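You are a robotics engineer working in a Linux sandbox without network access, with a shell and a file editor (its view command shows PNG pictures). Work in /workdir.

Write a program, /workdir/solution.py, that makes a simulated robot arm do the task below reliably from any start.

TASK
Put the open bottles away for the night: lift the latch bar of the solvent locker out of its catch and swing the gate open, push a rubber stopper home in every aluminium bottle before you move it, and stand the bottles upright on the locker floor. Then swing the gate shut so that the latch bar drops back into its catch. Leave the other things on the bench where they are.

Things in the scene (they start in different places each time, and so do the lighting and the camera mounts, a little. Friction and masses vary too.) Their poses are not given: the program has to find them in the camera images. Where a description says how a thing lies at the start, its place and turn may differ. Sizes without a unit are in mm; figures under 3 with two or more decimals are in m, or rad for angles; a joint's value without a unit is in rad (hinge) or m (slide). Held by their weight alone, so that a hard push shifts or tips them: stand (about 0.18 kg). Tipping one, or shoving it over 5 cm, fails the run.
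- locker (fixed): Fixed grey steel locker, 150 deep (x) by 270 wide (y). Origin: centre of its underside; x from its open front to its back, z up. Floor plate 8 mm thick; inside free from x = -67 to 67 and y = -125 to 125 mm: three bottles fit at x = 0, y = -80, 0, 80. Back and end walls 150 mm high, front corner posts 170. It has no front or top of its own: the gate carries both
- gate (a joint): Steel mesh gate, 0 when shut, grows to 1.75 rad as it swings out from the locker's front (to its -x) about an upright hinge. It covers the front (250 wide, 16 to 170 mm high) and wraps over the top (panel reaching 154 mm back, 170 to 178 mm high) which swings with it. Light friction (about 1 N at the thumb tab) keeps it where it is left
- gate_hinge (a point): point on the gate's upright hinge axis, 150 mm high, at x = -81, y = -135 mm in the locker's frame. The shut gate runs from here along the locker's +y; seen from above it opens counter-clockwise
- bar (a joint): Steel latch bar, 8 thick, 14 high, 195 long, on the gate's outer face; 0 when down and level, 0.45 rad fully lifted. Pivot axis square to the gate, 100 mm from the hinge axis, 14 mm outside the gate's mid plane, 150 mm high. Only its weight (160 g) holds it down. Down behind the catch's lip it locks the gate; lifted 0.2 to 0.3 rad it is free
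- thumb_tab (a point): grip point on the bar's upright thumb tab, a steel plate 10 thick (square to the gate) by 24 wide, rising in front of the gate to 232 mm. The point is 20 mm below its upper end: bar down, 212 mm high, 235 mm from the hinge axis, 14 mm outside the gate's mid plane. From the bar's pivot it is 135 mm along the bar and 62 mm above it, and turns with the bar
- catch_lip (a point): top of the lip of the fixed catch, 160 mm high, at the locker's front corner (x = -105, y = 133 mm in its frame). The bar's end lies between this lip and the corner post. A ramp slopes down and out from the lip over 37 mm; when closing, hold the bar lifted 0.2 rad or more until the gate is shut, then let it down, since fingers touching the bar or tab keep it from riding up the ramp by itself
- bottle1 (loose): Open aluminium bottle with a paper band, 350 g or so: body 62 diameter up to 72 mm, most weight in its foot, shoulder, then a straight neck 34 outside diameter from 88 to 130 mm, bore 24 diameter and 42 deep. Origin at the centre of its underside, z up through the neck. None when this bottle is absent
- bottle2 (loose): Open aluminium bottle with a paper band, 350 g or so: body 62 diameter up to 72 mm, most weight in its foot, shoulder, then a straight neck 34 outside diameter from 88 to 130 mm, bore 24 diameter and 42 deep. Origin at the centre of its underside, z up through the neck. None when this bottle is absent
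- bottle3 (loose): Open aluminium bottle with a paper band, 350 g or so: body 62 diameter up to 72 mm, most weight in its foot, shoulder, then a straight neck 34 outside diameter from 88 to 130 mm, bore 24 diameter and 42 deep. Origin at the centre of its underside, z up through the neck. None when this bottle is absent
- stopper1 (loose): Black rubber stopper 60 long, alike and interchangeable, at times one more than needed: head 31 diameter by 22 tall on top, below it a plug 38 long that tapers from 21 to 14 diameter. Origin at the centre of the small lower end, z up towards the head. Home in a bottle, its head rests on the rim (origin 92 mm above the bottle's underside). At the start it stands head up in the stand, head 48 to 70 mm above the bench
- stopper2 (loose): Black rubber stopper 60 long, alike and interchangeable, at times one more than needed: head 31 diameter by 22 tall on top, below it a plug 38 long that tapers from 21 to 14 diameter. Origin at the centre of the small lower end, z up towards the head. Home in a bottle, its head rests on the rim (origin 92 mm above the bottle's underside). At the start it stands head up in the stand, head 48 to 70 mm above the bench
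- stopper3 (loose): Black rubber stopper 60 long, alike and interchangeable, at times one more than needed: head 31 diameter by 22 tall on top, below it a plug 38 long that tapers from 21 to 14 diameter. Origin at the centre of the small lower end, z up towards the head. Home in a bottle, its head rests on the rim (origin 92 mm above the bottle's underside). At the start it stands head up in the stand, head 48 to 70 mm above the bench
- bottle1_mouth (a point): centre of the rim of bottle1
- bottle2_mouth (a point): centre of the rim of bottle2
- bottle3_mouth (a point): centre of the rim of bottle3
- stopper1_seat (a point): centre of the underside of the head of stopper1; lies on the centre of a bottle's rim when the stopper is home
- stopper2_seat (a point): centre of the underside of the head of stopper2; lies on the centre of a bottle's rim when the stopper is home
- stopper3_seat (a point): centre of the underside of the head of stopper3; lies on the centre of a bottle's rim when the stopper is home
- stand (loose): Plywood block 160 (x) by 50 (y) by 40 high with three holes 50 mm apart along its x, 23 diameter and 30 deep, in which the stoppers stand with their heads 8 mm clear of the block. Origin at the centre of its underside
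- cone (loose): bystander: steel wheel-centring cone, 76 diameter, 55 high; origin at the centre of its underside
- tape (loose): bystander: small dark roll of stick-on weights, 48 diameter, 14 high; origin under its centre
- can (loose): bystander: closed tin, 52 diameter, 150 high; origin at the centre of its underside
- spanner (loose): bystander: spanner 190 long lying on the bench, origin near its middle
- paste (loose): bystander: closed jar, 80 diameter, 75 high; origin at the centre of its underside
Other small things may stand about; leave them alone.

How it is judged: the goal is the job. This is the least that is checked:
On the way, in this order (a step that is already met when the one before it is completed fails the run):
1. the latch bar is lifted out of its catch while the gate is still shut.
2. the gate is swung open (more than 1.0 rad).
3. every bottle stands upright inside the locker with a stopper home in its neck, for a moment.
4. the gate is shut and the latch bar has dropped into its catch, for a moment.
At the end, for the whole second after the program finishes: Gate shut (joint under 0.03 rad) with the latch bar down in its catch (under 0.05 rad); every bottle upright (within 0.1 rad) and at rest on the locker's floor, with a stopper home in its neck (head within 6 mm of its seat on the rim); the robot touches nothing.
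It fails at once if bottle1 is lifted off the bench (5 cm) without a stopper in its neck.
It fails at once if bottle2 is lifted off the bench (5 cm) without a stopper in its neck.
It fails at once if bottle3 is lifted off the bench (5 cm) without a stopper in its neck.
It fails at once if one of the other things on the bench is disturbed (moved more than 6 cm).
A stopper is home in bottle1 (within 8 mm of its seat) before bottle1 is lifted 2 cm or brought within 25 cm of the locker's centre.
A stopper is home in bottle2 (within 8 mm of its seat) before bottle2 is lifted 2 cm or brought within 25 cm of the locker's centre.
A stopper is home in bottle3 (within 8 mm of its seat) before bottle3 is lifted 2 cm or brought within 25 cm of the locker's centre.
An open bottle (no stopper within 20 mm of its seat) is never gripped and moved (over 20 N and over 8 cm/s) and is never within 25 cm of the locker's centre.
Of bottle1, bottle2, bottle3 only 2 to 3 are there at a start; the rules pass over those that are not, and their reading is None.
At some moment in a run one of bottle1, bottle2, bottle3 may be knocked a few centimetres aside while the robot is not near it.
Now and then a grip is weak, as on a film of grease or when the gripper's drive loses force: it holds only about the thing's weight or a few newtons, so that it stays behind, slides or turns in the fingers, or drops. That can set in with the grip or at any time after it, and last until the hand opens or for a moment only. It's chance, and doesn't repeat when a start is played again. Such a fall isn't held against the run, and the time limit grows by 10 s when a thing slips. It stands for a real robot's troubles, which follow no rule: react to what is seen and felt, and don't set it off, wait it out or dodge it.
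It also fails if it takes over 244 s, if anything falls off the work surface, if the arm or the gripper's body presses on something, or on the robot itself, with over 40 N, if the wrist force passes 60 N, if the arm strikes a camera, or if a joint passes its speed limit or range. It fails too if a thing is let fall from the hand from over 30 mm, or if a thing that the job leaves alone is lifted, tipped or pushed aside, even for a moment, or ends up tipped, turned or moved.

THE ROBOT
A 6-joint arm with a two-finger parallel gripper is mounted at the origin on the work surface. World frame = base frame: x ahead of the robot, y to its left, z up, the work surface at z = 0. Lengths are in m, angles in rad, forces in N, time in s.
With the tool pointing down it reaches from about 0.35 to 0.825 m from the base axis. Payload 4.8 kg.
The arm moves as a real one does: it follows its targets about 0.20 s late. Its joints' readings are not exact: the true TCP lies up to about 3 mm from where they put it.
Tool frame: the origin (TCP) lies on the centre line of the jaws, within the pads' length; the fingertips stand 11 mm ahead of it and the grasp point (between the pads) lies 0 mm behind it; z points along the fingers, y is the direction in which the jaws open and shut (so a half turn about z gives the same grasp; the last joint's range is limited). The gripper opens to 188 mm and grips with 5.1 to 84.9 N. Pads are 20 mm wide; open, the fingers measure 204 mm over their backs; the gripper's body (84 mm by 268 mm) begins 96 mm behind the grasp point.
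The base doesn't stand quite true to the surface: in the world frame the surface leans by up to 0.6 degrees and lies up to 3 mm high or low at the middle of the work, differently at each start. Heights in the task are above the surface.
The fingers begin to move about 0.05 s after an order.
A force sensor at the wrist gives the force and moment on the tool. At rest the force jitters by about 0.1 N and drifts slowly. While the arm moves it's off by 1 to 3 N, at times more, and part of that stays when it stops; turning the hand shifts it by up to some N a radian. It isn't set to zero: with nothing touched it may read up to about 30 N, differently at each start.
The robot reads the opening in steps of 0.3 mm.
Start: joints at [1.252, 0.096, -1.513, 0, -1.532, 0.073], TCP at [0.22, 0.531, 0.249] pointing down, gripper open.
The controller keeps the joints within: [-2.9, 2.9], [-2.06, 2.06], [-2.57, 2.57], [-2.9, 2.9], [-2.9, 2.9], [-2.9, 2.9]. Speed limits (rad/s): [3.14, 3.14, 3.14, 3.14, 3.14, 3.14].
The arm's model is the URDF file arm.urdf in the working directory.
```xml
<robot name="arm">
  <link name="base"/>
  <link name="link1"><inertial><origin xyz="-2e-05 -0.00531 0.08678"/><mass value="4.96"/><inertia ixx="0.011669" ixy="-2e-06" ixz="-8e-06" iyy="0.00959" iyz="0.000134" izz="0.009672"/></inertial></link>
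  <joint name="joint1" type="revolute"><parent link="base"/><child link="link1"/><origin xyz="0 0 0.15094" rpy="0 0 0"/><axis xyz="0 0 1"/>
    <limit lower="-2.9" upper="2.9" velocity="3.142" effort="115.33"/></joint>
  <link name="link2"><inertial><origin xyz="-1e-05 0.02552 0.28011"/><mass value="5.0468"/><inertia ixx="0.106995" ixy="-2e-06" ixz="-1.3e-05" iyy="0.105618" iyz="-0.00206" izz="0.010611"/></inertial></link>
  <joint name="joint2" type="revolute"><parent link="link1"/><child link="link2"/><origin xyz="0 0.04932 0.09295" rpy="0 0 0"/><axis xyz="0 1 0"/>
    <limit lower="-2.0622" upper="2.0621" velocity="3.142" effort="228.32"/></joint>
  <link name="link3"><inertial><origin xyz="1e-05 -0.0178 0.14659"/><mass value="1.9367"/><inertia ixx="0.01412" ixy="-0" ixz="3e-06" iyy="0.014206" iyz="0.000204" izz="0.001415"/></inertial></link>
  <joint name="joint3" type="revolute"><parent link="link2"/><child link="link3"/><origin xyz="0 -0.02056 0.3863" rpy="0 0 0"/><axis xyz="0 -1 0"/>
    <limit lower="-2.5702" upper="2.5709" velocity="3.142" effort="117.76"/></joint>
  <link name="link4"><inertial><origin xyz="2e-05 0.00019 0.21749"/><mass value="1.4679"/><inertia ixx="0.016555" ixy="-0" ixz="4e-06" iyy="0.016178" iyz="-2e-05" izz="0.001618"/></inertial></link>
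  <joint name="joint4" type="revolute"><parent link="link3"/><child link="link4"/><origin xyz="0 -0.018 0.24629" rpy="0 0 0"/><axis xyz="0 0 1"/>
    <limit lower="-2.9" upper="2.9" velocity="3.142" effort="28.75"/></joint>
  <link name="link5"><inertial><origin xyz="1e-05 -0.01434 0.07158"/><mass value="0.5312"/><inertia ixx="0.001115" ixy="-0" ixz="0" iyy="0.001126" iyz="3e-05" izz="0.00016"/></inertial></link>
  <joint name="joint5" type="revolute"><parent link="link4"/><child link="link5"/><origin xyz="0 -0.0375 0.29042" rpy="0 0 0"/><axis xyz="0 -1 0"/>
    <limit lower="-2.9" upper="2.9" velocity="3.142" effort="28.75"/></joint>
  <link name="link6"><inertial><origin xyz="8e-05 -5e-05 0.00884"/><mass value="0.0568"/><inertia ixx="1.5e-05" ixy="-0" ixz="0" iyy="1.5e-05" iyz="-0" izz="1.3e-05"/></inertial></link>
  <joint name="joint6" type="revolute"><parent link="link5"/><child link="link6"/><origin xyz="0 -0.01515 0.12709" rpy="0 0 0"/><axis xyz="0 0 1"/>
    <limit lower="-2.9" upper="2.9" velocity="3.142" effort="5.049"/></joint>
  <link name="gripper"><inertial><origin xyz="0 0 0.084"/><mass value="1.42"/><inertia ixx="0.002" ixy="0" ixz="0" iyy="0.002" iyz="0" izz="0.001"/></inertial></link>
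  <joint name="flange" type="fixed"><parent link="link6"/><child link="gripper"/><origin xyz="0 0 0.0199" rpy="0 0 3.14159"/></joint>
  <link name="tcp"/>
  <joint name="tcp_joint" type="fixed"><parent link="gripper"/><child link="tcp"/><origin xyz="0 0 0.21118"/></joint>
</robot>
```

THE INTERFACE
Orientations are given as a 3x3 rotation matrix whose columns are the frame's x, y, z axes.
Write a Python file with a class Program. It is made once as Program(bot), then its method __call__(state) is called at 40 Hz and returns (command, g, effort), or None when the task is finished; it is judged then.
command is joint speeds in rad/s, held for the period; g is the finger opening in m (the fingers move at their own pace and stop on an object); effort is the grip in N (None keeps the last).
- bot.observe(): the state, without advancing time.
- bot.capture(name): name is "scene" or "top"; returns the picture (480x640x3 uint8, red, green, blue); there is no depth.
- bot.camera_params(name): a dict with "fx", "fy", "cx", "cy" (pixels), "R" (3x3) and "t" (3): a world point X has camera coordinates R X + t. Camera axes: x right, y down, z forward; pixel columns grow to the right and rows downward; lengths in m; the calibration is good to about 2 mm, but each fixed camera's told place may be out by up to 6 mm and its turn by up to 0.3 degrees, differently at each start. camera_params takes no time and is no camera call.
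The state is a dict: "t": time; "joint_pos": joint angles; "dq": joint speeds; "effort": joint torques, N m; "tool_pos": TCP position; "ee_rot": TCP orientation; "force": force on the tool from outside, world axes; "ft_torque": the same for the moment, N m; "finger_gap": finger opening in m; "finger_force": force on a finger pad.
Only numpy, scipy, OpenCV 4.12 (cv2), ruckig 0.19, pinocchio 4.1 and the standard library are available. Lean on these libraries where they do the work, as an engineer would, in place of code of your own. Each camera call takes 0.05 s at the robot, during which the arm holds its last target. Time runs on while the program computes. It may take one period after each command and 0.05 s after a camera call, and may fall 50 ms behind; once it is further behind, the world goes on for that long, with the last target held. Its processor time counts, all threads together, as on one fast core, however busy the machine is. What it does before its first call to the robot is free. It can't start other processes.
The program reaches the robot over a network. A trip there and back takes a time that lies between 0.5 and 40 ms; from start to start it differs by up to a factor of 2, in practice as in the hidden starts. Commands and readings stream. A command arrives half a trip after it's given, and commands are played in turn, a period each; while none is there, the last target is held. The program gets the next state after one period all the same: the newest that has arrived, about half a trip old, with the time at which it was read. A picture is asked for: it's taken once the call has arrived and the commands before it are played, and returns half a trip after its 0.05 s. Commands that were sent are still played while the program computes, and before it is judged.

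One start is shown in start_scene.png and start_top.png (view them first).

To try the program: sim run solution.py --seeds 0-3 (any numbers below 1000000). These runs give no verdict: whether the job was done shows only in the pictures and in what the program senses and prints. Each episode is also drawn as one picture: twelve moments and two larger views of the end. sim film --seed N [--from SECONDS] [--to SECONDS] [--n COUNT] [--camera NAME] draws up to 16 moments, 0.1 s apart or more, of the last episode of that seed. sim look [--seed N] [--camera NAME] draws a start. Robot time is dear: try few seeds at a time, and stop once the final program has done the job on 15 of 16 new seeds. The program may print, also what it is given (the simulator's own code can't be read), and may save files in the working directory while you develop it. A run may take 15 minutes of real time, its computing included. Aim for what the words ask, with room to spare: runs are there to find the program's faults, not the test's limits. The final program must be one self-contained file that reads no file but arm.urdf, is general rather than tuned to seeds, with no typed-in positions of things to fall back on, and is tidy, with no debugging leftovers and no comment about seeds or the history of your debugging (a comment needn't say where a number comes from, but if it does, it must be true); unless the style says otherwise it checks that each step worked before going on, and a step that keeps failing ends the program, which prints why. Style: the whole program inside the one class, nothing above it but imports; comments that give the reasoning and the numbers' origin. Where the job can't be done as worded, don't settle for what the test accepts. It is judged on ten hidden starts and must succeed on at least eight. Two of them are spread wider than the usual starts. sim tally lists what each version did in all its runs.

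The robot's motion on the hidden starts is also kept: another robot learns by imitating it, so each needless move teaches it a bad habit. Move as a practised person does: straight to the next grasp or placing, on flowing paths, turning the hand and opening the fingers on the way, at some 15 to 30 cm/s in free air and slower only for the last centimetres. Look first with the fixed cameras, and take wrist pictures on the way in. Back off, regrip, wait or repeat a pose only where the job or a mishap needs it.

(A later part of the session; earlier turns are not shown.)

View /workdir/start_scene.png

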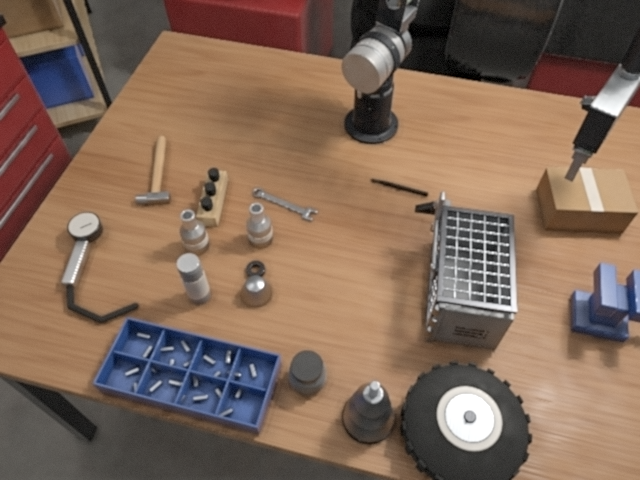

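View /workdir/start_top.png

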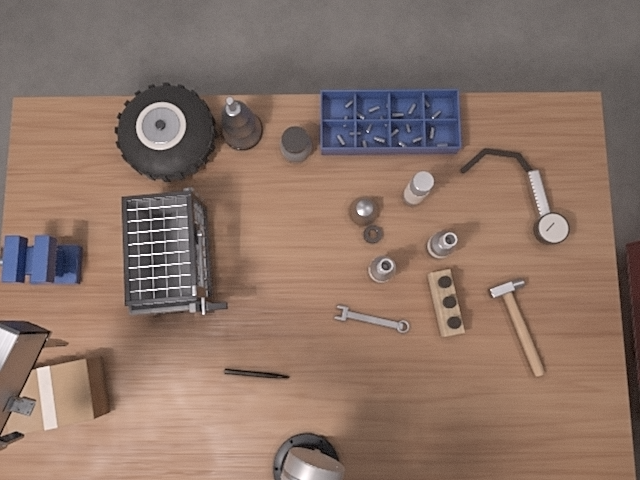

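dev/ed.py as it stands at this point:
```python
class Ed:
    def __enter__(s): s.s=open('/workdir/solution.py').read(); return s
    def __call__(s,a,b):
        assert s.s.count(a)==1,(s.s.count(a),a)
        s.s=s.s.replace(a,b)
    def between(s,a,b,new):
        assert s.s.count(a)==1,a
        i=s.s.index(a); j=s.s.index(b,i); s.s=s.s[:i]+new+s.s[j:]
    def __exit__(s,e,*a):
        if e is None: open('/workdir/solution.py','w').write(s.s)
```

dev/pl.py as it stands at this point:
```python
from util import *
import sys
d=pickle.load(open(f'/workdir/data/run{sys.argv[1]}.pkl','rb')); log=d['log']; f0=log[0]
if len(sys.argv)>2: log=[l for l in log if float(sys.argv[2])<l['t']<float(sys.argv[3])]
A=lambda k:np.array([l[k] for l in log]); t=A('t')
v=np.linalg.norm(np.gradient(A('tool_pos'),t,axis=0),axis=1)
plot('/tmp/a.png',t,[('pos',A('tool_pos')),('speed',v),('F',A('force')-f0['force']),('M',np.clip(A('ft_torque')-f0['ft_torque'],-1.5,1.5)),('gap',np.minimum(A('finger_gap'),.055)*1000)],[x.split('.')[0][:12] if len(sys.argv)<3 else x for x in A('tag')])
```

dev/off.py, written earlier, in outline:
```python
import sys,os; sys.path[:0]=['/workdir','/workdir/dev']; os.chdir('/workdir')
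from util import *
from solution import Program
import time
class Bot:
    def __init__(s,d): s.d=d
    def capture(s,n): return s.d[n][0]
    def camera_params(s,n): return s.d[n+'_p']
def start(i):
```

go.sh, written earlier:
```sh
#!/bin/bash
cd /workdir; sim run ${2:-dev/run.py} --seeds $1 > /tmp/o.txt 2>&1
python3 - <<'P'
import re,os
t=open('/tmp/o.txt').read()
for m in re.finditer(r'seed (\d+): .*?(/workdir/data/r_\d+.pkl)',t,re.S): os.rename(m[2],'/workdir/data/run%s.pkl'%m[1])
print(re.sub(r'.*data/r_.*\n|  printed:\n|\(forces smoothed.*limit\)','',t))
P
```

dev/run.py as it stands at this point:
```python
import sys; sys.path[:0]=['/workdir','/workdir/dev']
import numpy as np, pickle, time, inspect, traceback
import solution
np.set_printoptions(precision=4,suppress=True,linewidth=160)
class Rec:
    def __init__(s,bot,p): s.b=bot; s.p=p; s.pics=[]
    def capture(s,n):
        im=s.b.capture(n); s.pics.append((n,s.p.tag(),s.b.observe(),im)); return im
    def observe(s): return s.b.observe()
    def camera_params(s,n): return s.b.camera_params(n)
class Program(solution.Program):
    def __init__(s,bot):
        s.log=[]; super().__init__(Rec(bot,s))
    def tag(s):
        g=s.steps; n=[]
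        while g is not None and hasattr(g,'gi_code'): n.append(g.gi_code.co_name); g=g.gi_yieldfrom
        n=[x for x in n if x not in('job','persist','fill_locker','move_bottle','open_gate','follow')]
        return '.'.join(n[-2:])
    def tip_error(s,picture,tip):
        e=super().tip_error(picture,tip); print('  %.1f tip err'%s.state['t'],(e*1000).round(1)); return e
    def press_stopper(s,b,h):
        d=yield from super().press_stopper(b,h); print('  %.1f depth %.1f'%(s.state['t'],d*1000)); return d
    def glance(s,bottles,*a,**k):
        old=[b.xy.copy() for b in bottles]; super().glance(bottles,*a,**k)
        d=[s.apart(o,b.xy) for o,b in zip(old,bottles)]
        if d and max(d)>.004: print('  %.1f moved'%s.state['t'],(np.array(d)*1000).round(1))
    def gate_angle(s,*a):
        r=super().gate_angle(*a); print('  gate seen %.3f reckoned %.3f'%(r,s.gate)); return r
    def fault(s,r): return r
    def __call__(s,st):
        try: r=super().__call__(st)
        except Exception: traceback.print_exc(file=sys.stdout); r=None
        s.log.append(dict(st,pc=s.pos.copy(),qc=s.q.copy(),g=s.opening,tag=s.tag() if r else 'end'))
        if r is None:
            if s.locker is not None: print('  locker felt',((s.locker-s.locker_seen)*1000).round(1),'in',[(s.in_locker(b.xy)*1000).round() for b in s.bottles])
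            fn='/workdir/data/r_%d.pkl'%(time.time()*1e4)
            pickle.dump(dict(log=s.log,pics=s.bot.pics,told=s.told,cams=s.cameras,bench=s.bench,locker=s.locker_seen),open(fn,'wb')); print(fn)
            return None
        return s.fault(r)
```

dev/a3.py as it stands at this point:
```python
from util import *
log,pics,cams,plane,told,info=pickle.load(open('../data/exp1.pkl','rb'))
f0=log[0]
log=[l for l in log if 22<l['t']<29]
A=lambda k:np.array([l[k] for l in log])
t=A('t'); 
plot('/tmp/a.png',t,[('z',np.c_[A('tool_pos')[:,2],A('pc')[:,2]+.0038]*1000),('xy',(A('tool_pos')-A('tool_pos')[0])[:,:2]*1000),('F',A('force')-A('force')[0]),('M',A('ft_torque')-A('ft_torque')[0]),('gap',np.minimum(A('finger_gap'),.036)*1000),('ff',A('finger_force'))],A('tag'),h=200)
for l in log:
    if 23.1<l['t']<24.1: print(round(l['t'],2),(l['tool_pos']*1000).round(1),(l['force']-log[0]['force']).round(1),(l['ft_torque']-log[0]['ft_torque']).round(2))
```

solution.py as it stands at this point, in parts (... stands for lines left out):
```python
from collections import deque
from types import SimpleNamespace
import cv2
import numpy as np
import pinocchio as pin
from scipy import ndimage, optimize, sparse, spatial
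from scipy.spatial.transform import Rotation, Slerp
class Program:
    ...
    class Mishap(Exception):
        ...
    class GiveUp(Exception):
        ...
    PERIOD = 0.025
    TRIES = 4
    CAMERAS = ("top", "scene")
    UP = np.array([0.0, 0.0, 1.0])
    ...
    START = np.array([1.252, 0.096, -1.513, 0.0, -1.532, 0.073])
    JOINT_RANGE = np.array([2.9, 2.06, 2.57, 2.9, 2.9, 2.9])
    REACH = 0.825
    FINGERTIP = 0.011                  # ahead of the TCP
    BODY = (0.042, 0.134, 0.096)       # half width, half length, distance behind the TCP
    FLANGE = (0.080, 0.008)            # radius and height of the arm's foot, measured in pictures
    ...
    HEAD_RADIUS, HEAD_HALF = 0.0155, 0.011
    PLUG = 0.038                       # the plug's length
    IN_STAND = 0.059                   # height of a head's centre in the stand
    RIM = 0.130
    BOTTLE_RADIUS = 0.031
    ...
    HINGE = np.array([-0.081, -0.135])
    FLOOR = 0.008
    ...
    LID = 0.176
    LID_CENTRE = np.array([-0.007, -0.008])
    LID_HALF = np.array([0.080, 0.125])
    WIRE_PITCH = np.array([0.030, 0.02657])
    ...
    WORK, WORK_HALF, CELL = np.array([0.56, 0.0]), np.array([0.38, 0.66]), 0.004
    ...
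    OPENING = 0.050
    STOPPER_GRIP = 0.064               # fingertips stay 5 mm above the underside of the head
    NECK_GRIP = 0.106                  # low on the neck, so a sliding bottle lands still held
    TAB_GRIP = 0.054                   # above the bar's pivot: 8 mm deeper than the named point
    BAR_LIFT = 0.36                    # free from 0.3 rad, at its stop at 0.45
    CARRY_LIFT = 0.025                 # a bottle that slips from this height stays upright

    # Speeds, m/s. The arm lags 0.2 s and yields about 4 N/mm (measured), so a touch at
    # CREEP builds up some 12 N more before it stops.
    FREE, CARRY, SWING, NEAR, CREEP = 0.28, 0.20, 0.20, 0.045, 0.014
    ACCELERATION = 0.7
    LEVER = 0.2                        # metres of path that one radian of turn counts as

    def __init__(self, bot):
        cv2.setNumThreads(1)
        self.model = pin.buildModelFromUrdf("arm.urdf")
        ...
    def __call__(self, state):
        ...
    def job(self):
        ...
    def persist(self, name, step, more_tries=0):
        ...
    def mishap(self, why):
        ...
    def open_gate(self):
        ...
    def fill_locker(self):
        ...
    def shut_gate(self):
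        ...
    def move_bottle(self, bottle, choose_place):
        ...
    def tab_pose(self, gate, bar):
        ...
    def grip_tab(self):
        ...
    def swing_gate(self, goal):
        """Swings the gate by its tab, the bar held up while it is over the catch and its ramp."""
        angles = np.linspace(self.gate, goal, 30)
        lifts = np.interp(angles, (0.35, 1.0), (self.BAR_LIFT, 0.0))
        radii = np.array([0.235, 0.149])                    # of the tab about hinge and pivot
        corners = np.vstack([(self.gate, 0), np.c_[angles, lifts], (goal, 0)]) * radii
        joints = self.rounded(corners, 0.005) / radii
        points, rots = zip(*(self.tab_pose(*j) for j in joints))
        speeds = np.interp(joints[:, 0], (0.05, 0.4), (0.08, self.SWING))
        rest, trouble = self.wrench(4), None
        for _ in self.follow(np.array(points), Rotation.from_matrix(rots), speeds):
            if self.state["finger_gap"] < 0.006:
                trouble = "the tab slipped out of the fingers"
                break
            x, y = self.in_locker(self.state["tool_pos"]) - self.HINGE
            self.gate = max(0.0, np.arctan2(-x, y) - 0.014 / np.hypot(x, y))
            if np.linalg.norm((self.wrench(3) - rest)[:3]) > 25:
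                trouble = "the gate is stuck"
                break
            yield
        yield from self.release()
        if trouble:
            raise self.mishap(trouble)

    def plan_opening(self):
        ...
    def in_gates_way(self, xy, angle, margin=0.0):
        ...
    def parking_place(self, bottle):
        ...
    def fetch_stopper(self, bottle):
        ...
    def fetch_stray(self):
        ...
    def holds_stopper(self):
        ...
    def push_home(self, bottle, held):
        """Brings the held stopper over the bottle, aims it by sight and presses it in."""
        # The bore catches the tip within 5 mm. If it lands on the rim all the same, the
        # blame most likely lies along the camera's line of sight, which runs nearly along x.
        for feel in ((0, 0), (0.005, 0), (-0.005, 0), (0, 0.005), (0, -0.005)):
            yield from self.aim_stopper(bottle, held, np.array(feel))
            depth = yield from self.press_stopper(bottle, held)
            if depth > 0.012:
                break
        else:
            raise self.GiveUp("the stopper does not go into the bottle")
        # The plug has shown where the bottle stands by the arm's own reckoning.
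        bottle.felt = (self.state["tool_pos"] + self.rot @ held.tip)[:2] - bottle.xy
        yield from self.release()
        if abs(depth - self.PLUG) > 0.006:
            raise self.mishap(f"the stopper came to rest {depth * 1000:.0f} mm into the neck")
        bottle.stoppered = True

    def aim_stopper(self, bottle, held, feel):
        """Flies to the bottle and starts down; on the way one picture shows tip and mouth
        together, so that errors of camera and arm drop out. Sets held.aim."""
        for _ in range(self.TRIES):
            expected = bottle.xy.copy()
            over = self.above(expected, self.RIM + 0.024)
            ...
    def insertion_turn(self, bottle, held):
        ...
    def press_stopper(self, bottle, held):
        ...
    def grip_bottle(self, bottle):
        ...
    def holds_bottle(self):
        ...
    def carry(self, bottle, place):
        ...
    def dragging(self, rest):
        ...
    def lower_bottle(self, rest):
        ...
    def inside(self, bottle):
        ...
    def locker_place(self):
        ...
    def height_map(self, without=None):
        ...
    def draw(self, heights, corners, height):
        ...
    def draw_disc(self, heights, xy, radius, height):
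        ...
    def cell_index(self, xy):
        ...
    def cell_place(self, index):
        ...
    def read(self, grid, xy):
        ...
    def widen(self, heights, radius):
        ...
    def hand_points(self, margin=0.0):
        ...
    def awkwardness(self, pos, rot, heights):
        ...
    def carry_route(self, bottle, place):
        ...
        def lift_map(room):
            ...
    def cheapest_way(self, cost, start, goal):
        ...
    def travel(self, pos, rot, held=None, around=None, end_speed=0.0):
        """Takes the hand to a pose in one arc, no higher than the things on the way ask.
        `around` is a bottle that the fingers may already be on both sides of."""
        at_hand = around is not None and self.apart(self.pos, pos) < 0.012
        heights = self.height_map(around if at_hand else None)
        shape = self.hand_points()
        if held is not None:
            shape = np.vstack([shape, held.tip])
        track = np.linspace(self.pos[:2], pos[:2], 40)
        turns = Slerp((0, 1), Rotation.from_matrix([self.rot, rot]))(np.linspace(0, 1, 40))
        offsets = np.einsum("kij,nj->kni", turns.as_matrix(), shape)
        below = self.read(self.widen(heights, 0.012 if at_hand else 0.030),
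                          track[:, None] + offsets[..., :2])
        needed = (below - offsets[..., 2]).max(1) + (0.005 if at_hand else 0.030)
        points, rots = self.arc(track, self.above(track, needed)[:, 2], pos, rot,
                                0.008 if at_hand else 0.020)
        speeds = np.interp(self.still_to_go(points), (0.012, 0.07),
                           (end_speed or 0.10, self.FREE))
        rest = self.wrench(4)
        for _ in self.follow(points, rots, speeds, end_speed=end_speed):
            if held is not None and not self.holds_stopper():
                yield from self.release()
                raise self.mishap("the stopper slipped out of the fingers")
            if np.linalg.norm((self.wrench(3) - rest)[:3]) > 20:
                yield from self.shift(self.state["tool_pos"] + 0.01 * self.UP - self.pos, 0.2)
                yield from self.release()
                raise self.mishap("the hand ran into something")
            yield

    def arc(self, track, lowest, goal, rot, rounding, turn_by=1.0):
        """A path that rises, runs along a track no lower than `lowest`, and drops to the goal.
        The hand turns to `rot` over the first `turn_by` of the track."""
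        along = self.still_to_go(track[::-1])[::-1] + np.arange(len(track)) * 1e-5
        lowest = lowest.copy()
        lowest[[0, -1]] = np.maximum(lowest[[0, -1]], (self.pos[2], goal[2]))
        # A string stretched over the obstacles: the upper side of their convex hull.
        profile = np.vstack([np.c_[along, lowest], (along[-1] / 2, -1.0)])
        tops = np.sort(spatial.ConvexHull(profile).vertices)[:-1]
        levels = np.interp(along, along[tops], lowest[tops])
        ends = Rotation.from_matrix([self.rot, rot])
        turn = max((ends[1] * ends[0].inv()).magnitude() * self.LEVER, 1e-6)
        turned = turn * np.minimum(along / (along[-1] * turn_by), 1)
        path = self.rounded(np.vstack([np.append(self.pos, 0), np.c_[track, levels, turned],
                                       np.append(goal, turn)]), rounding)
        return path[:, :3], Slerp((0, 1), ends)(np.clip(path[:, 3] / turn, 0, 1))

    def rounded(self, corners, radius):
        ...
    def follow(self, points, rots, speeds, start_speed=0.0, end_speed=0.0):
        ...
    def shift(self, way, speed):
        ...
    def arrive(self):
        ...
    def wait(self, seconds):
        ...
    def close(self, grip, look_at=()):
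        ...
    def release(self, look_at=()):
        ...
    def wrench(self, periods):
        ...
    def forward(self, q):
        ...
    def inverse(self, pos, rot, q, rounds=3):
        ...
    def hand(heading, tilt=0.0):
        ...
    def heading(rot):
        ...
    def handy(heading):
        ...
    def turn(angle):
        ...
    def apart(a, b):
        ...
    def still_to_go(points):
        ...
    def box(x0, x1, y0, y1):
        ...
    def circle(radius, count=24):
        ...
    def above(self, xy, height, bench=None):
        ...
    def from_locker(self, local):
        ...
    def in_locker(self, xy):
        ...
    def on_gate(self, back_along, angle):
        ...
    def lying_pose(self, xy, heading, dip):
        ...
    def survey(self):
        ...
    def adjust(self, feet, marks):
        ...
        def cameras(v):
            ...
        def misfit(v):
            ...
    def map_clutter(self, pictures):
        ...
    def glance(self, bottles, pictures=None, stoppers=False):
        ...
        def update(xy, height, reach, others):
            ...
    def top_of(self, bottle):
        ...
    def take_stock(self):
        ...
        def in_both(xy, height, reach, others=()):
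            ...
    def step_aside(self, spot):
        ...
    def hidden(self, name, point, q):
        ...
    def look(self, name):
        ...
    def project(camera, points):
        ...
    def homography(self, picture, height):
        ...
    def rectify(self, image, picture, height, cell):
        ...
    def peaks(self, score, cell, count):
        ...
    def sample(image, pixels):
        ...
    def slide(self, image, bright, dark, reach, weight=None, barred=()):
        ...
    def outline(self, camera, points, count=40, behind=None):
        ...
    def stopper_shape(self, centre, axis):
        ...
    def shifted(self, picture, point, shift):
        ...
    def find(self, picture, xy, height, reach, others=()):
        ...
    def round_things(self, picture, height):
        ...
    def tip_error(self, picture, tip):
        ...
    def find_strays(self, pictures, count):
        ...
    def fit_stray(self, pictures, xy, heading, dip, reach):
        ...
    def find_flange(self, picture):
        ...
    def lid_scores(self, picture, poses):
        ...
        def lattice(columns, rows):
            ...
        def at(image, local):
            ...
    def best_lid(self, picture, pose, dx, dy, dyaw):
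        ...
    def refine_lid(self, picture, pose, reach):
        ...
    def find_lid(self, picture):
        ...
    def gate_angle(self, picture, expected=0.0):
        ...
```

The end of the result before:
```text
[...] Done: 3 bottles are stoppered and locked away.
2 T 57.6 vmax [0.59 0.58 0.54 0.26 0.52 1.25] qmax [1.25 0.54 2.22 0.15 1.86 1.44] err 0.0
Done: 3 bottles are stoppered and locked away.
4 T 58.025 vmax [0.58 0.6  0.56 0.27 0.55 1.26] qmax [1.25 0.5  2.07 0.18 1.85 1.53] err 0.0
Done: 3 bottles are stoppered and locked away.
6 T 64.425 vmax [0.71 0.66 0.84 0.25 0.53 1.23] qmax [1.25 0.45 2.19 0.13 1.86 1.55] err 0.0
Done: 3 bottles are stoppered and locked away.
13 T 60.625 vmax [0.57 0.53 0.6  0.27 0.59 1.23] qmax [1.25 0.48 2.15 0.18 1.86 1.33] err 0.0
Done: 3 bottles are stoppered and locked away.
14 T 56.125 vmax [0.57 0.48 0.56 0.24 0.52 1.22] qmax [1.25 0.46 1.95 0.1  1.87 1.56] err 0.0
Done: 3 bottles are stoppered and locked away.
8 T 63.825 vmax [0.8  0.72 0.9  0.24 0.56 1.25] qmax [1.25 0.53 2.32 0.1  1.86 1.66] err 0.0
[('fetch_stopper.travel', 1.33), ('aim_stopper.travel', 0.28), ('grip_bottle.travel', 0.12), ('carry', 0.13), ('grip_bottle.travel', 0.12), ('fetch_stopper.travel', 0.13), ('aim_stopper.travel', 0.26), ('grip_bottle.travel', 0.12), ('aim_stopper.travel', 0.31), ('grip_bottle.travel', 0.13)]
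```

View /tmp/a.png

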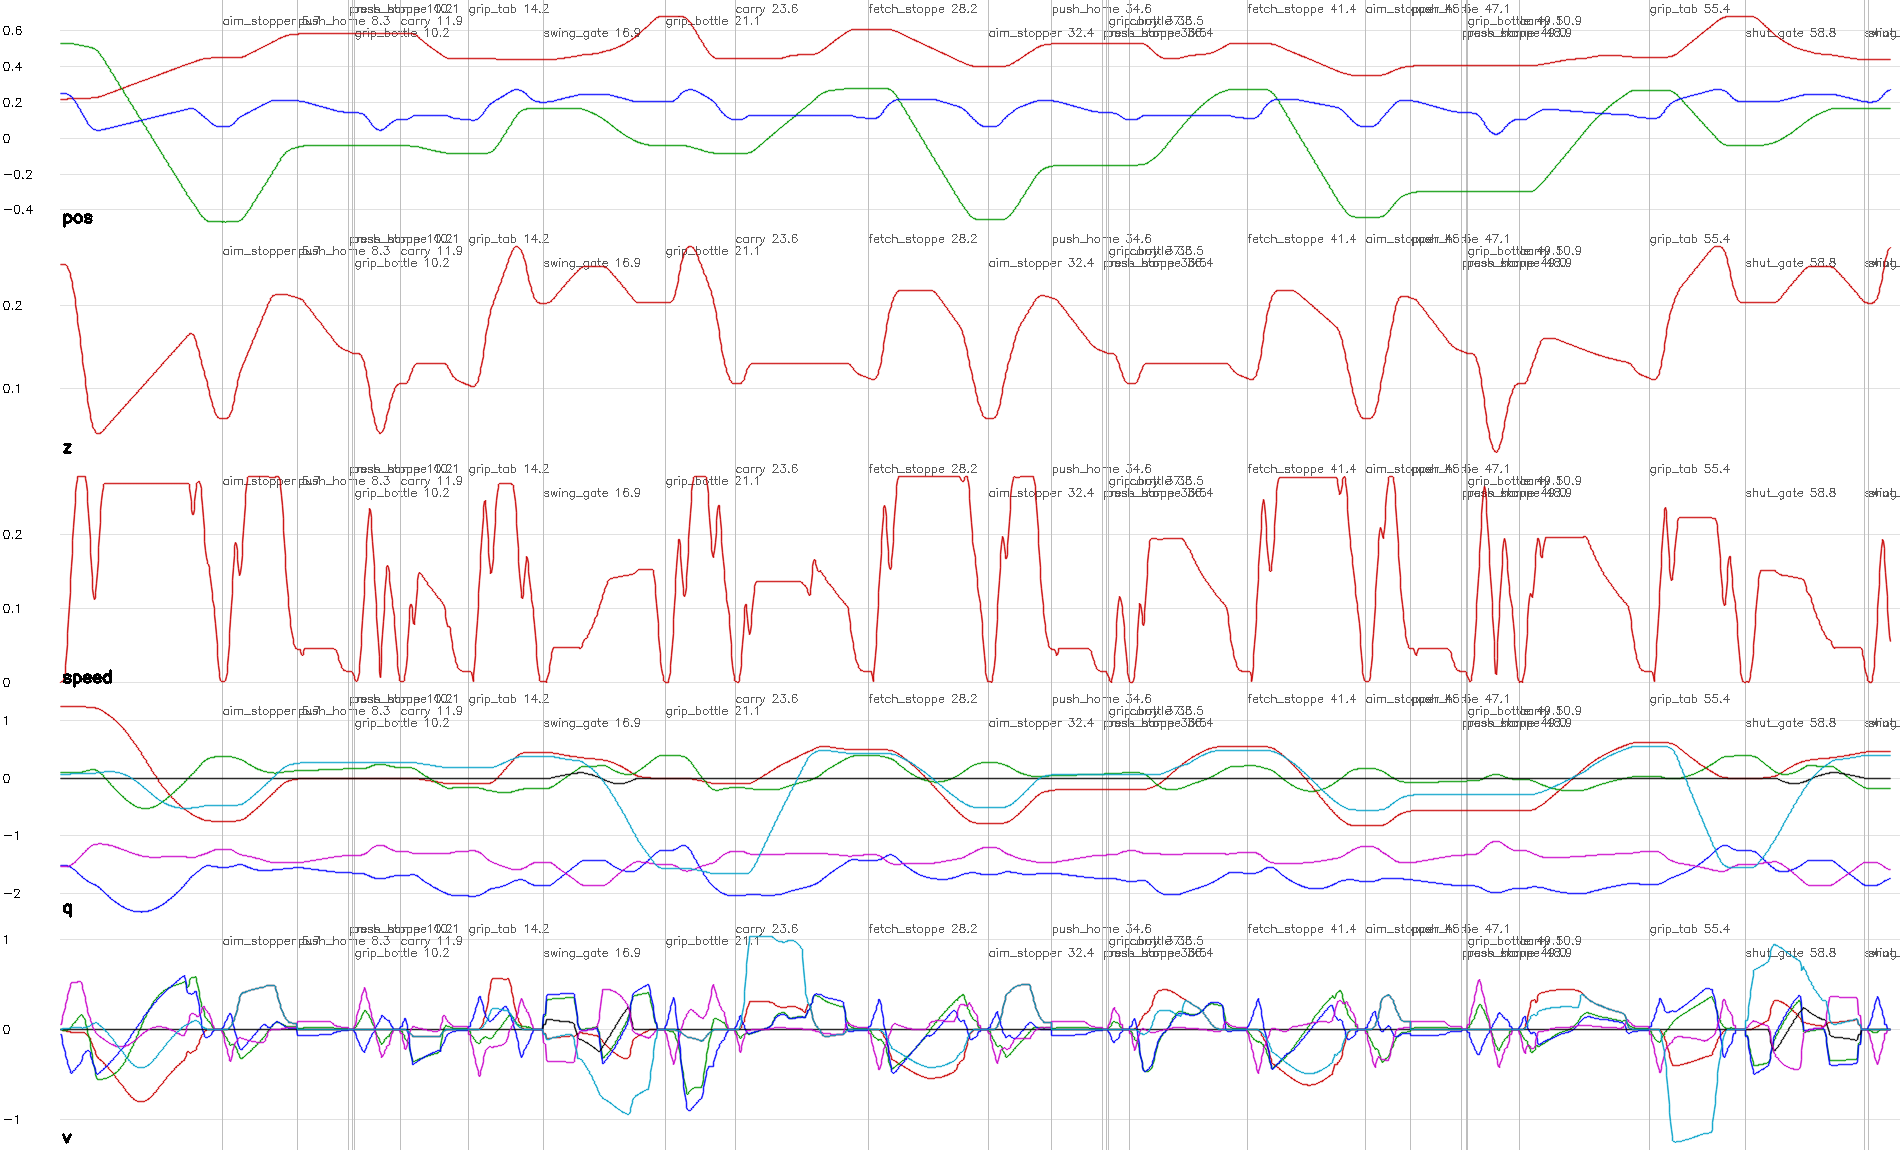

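```bash
cd /workdir/dev; python3 - <<'E'
from ed import Ed
with Ed() as rep:
    rep('''        profile = np.vstack([np.c_[along, lowest], (along[-1] / 2, -1.0)])
        tops = np.sort(spatial.ConvexHull(profile).vertices)[:-1]
''','''        profile = np.vstack([np.c_[along / along[-1], lowest], (0, -1), (1, -1)])
        tops = np.sort(spatial.ConvexHull(profile).vertices)[:-2]
''')
    rep('''        track = np.linspace(self.pos[:2], pos[:2], 40)
''','''        # Straight, but for a bow round the base: the arm works down to 0.35 m from its axis.
        track = np.linspace(self.pos[:2], pos[:2], 40)
        radii = np.hypot(*track.T)
        track *= np.maximum(1, min(0.35, radii[0], radii[-1]) / radii)[:, None]
''')
    rep('''        needed = (below - offsets[..., 2]).max(1) + (0.005 if at_hand else 0.030)
        points, rots = self.arc(track, self.above(track, needed)[:, 2], pos, rot,
                                0.008 if at_hand else 0.020)
''','''        lowest = self.above(track, (below - offsets[..., 2]).max(1))[:, 2]
        if not at_hand:
            # Pass 30 mm over everything, and come down on the goal from as high.
            lowest[-1] = max(lowest[-1], pos[2])
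            lowest += 0.030
        points, rots = self.arc(track, lowest, pos, rot, 0.008 if at_hand else 0.020)
''')
    rep("(0.05, 0.4), (0.08, self.SWING))","(0.05, 0.4), (0.13, self.SWING))")
    rep("0.28, 0.20, 0.20, 0.045, 0.014","0.28, 0.20, 0.25, 0.045, 0.014")
E
python3 dry.py 8 >/dev/null; cp /tmp/a.png /tmp/b.png; ./go.sh 1; python3 pl.py 1
```

View /tmp/a.png

```text
seed 1: ran (37.16 s, 2.27 s of it while the program computed)
  peaks : {'wrist_N': 33.09, 'joint_speed': 0.36}
      12.7 tip err [-9.4 -7.5]
      13.9 depth 0.8
    15.2 s, filling the locker: the hand ran into something
      gate seen 1.482 reckoned 1.491
      21.4 tip err [-9.4 -6.5]
      22.5 depth 1.2
    23.9 s, filling the locker: the hand ran into something
      gate seen 1.482 reckoned 1.482
      30.3 tip err [-11.9  -8.1]
      31.5 depth 1.5
    32.8 s, filling the locker: the hand ran into something
      gate seen 1.482 reckoned 1.482
    Giving up: no stopper is left that the hand can get at
      locker felt [0. 0. 0.] in [array([-661.,   11.]), array([-662.,  200.])]
seed 1 drawn, picture: /workdir/pics/film_20_1.png
1 run
```

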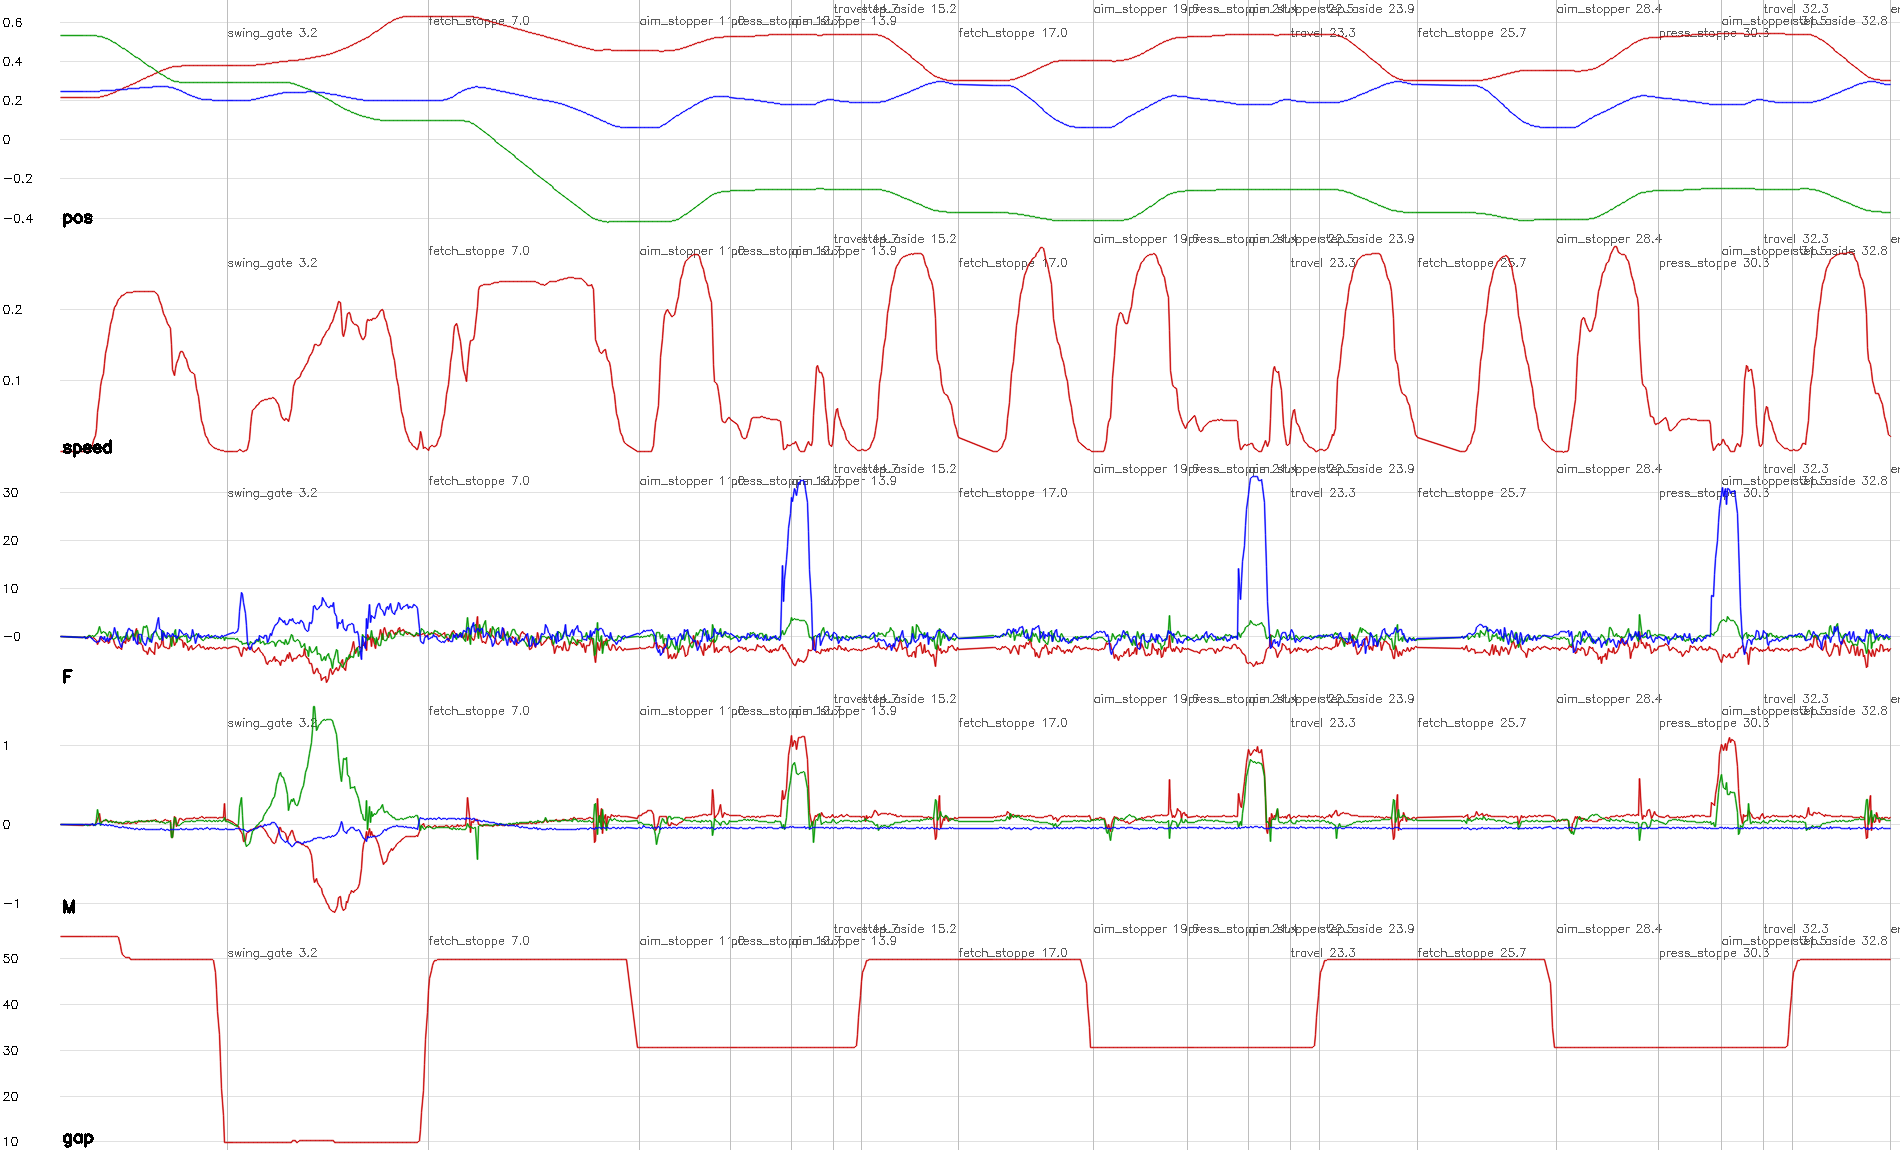

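```bash
cd /workdir/dev; cat > hov.py <<'E'
from off import *
def replay(i):
    d=pickle.load(open(f'/workdir/data/run{i}.pkl','rb'))
    class B:
        def camera_params(s,n): return d['told'][n]
        def capture(s,n): return s.im
    b=B();p=Program(b);p.cameras=d['cams'];p.bench=d['bench'];p.locker=d['locker'].copy();p.locker_seen=d['locker']; return d,b,p
if __name__=='__main__':
  T=[]
  for i in sys.argv[1:]:
    d,b,p=replay(i)
    for n,tag,st,im in d['pics']:
        if tag.endswith('aim_stopper'):
            b.im=im;pic=p.look(n);c=p.cameras[n]; tip=st['tool_pos']+st['ee_rot']@(0,0,.054)
            e=p.tip_error(pic,tip); u,v=(proj(c,tip)-(18,30)).astype(int); S=7
            t=crop(im.astype(float)*1.3,u,v,36,52,S)
            for off,col in((np.zeros(2),(255,0,0)),(e,(0,255,0))):
                h,pl=p.stopper_shape(tip+np.append(off,.049),-p.UP); o,ii=p.outline(c,pl,60,h)
                for q in (o+ii)/2: cv2.circle(t,tuple(((q-(u,v)+.5)*S).astype(int)),1,col,-1)
            cv2.putText(t,f'{i} {(e*1000).round(1)}',(2,15),0,.5,(255,255,255),1);T.append(t)
  while len(T)%7: T.append(T[0]*0)
  cv2.imwrite('/tmp/a.png',np.vstack([np.hstack(T[k:k+7]) for k in range(0,len(T),7)]))
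E
python3 hov.py 1
```

View /tmp/a.png

```text
Traceback (most recent call last):
  File "/workdir/dev/hov.py", line 22, in <module>
    cv2.imwrite('/tmp/a.png',np.vstack([np.hstack(T[k:k+7]) for k in range(0,len(T),7)]))
                             ~~~~~~~~~^^^^^^^^^^^^^^^^^^^^^^^^^^^^^^^^^^^^^^^^^^^^^^^^^^
ValueError: need at least one array to concatenate
```

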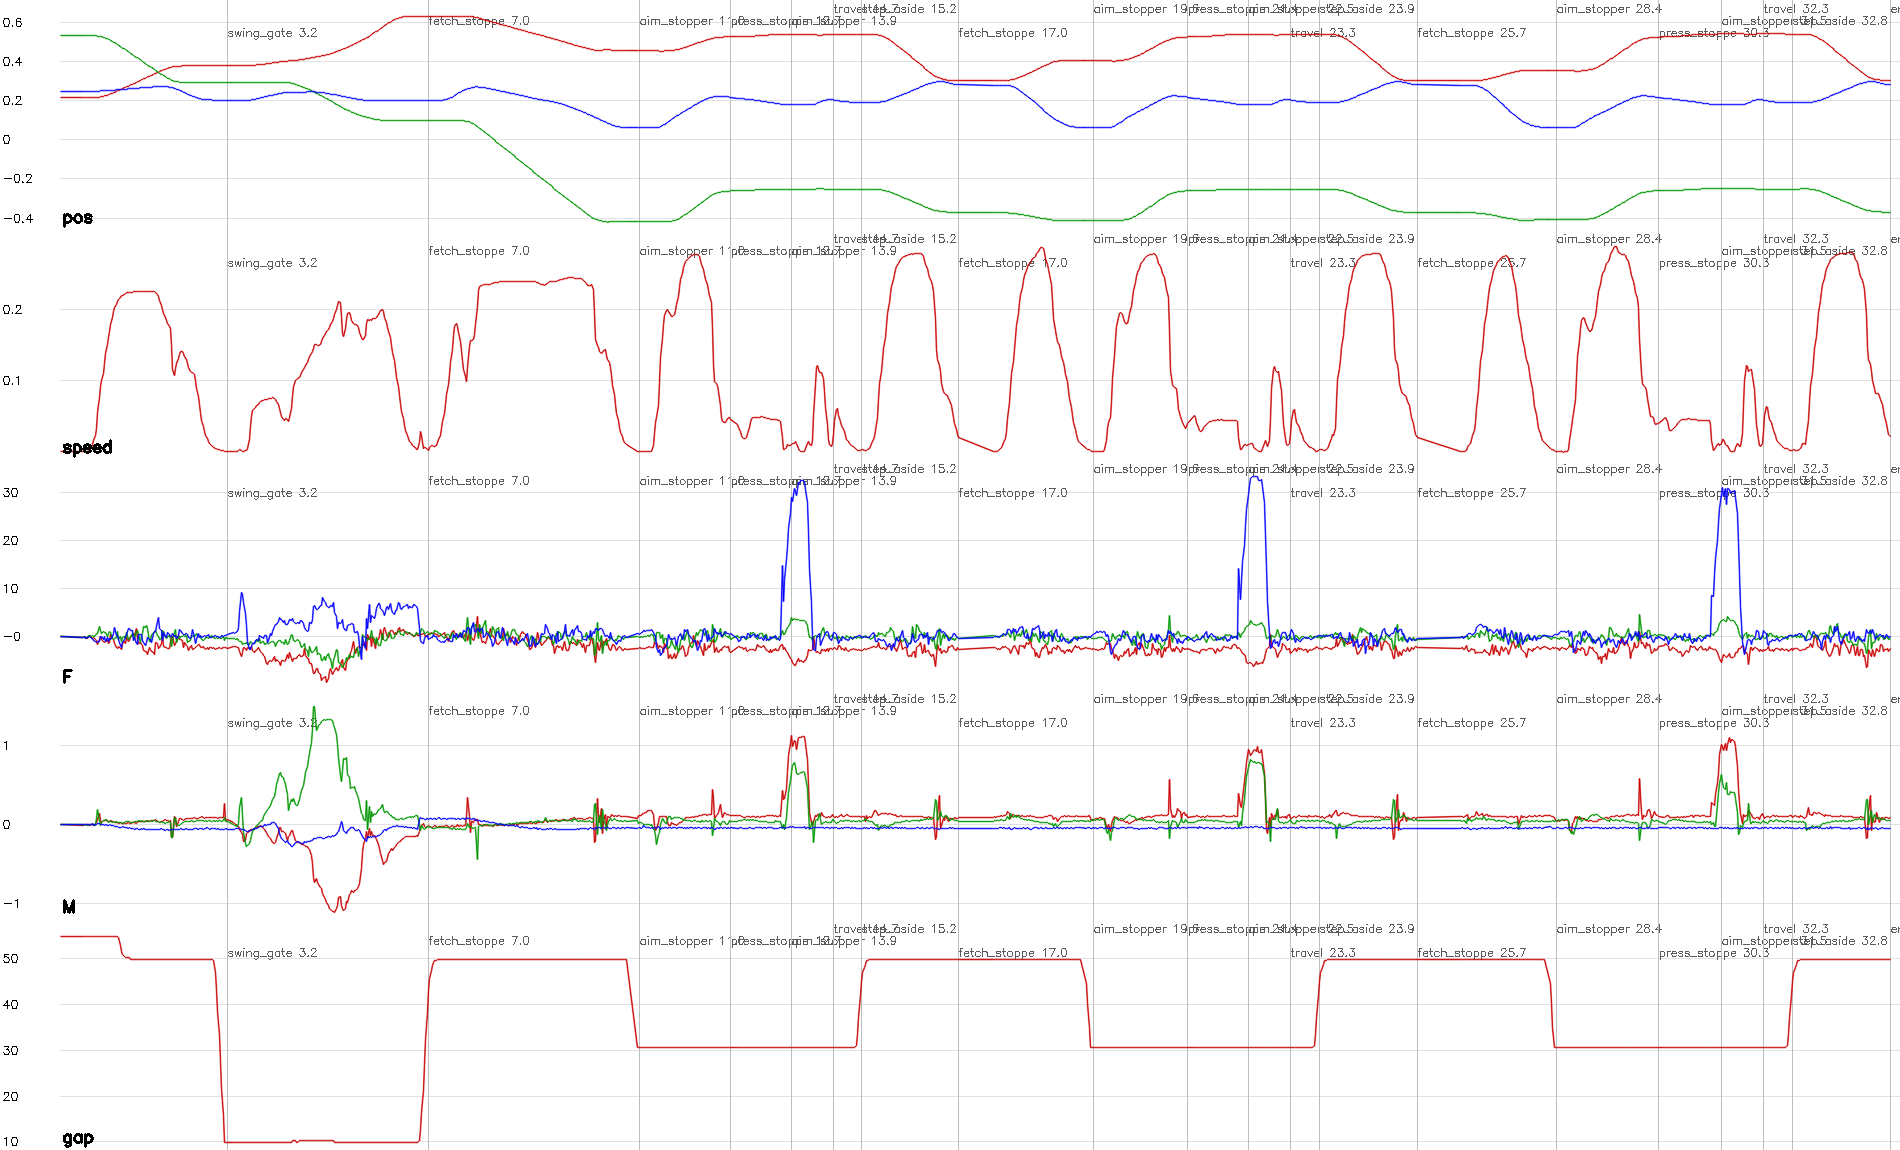

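```bash
cd /workdir/dev; sed -i "s/s.pics.append((n,s.p.tag(),/s.pics.append((n,'.'.join(f.name for f in traceback.extract_stack()),/" run.py
sed -i "s/if tag.endswith('aim_stopper'):/if 'aim_stopper' in tag or (tag=='' and abs(st['tool_pos'][2]-.215)<.025 and .028<st['finger_gap']<.033):/" hov.py; python3 hov.py 1; python3 - <<'E'
from hov import *
d,b,p=replay(1)
for n,tag,st,im in d['pics']:
    prev=[l for l in d['log'] if l['t']<st['t']][-1] if st['t']>.3 else st
    print(n,round(st['t'],3),round(prev['t'],3),st['tool_pos'].round(4),prev['tool_pos'].round(4))
E
```

View /tmp/a.png

```text
top 0.075 0.075 [0.2164 0.5307 0.2456] [0.2164 0.5307 0.2456]
scene 0.167 0.167 [0.2164 0.5307 0.2456] [0.2164 0.5307 0.2456]
top 3.258 3.167 [0.3796 0.2933 0.2025] [0.3796 0.2934 0.2025]
top 10.825 10.733 [ 0.4572 -0.4191  0.0624] [ 0.4574 -0.4192  0.0631]
scene 10.917 10.733 [ 0.457  -0.4191  0.062 ] [ 0.4574 -0.4192  0.0631]
scene 12.817 12.717 [ 0.5274 -0.2605  0.2132] [ 0.5272 -0.2617  0.2176]
top 17.142 17.042 [ 0.3025 -0.372   0.2804] [ 0.3023 -0.3717  0.2816]
scene 17.225 17.042 [ 0.3026 -0.3721  0.2801] [ 0.3023 -0.3717  0.2816]
top 19.433 19.342 [ 0.4058 -0.4138  0.0625] [ 0.4057 -0.414   0.0632]
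scene 21.475 21.383 [ 0.5275 -0.261   0.2142] [ 0.5259 -0.2615  0.2185]
top 25.825 25.725 [ 0.3017 -0.3726  0.2804] [ 0.3016 -0.3723  0.2815]
scene 25.917 25.725 [ 0.3019 -0.3727  0.2801] [ 0.3016 -0.3723  0.2815]
top 28.225 28.133 [ 0.354  -0.4092  0.0626] [ 0.3539 -0.4094  0.0634]
scene 30.392 30.3 [ 0.5281 -0.2608  0.2145] [ 0.5253 -0.2607  0.2169]
top 34.783 34.692 [ 0.3035 -0.371   0.2805] [ 0.3035 -0.3708  0.2816]
scene 34.875 34.692 [ 0.3037 -0.3712  0.2801] [ 0.3035 -0.3708  0.2816]
```

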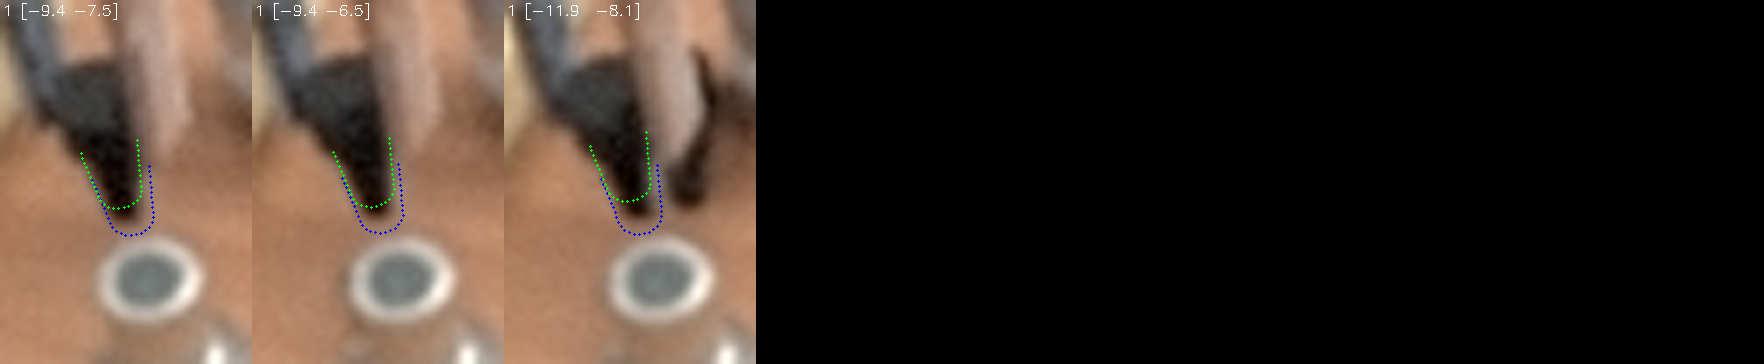

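```bash
cd /workdir/dev; cat > t9.py <<'E'
from hov import *
d,b,p=replay(1)
log,pics,cams,plane,told,info=pickle.load(open('../data/exp1.pkl','rb'))
C=[(im,st,.054,'mov') for n,tag,st,im in d['pics'] if abs(st['tool_pos'][2]-.215)<.01 and n=='scene']
g=[x for x in pics if x[0]=='gripped'][0][1]['tool_pos']; h=g[2]-p.above(g,.01)[2]
C+=[(x[2]['scene'],x[1],h,x[0]) for x in pics if x[0]=='hover']
for im,st,h,name in C:
    b.im=im;pic=p.look('scene');c=p.cameras['scene'];tip=st['tool_pos']+st['ee_rot']@(0,0,h)
    hd,pl=p.stopper_shape(tip+(0,0,.049),-p.UP); pat=p.outline(c,pl,60,hd); out=[]
    for gam in(1,1.6,2.2,3):
        lin=np.exp(gam*(pic.red-np.median(p.sample(pic.red,pat[0][None]+2*(pat[0]-pat[1])))))*.5
        s,sc=p.slide(np.float32(lin),*pat,4); out.append((((p.shifted(pic,tip,s)-tip[:2])*1000).round(1).tolist(),round(float(sc),2)))
    print(name,out)
    u,v=proj(c,tip).round().astype(int); print(im[v-5,u-8:u+7,0], im[v-6:v+6,u-1,0])
E
python3 t9.py
```

```text
Traceback (most recent call last):
  File "/workdir/dev/t9.py", line 3, in <module>
    log,pics,cams,plane,told,info=pickle.load(open('../data/exp1.pkl','rb'))
                                              ~~~~^^^^^^^^^^^^^^^^^^^^^^^^^
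FileNotFoundError: [Errno 2] No such file or directory: '../data/exp1.pkl'
```

```bash
cd /workdir/dev; sed -i "s|'../data|'/workdir/data|" t9.py; python3 t9.py
```

```text
mov [([-5.9, -5.0], 0.36), ([-4.8, -4.4], 0.45), ([-4.3, -4.2], 0.5), ([-2.9, -3.7], 0.54)]
[137 137 121  93  57  15  15  22  34  64 103 118 126 126 124] [ 12  22   6  21  18  31  69 103 119 129 133 134]
mov [([-7.0, -5.2], 0.37), ([-6.5, -4.7], 0.46), ([-5.2, -4.0], 0.51), ([-4.5, -3.5], 0.56)]
[137 133 117  86  44  24  16  18  35  67 102 115 119 122 120] [ 28  18  16  21  21  18  51  96 120 120 125 136]
mov [([-7.6, -5.4], 0.32), ([-7.0, -5.2], 0.39), ([-5.7, -4.4], 0.44), ([-4.7, -3.8], 0.47)]
[137 129 125 108  70  35  15   6  27  55  96  97  65  40  34] [  7   6  14  21  21  47  89 111 118 122 135 134]
hover [([-5.4, -0.8], 0.34), ([-4.2, 0.2], 0.43), ([-3.3, 0.5], 0.49), ([-3.1, 0.6], 0.53)]
[141 139 136 127 103  59  27  19  14  26  55  81 106 117 116] [ 17  19  19  32  49  70  94 116 123 119 115 113]
```

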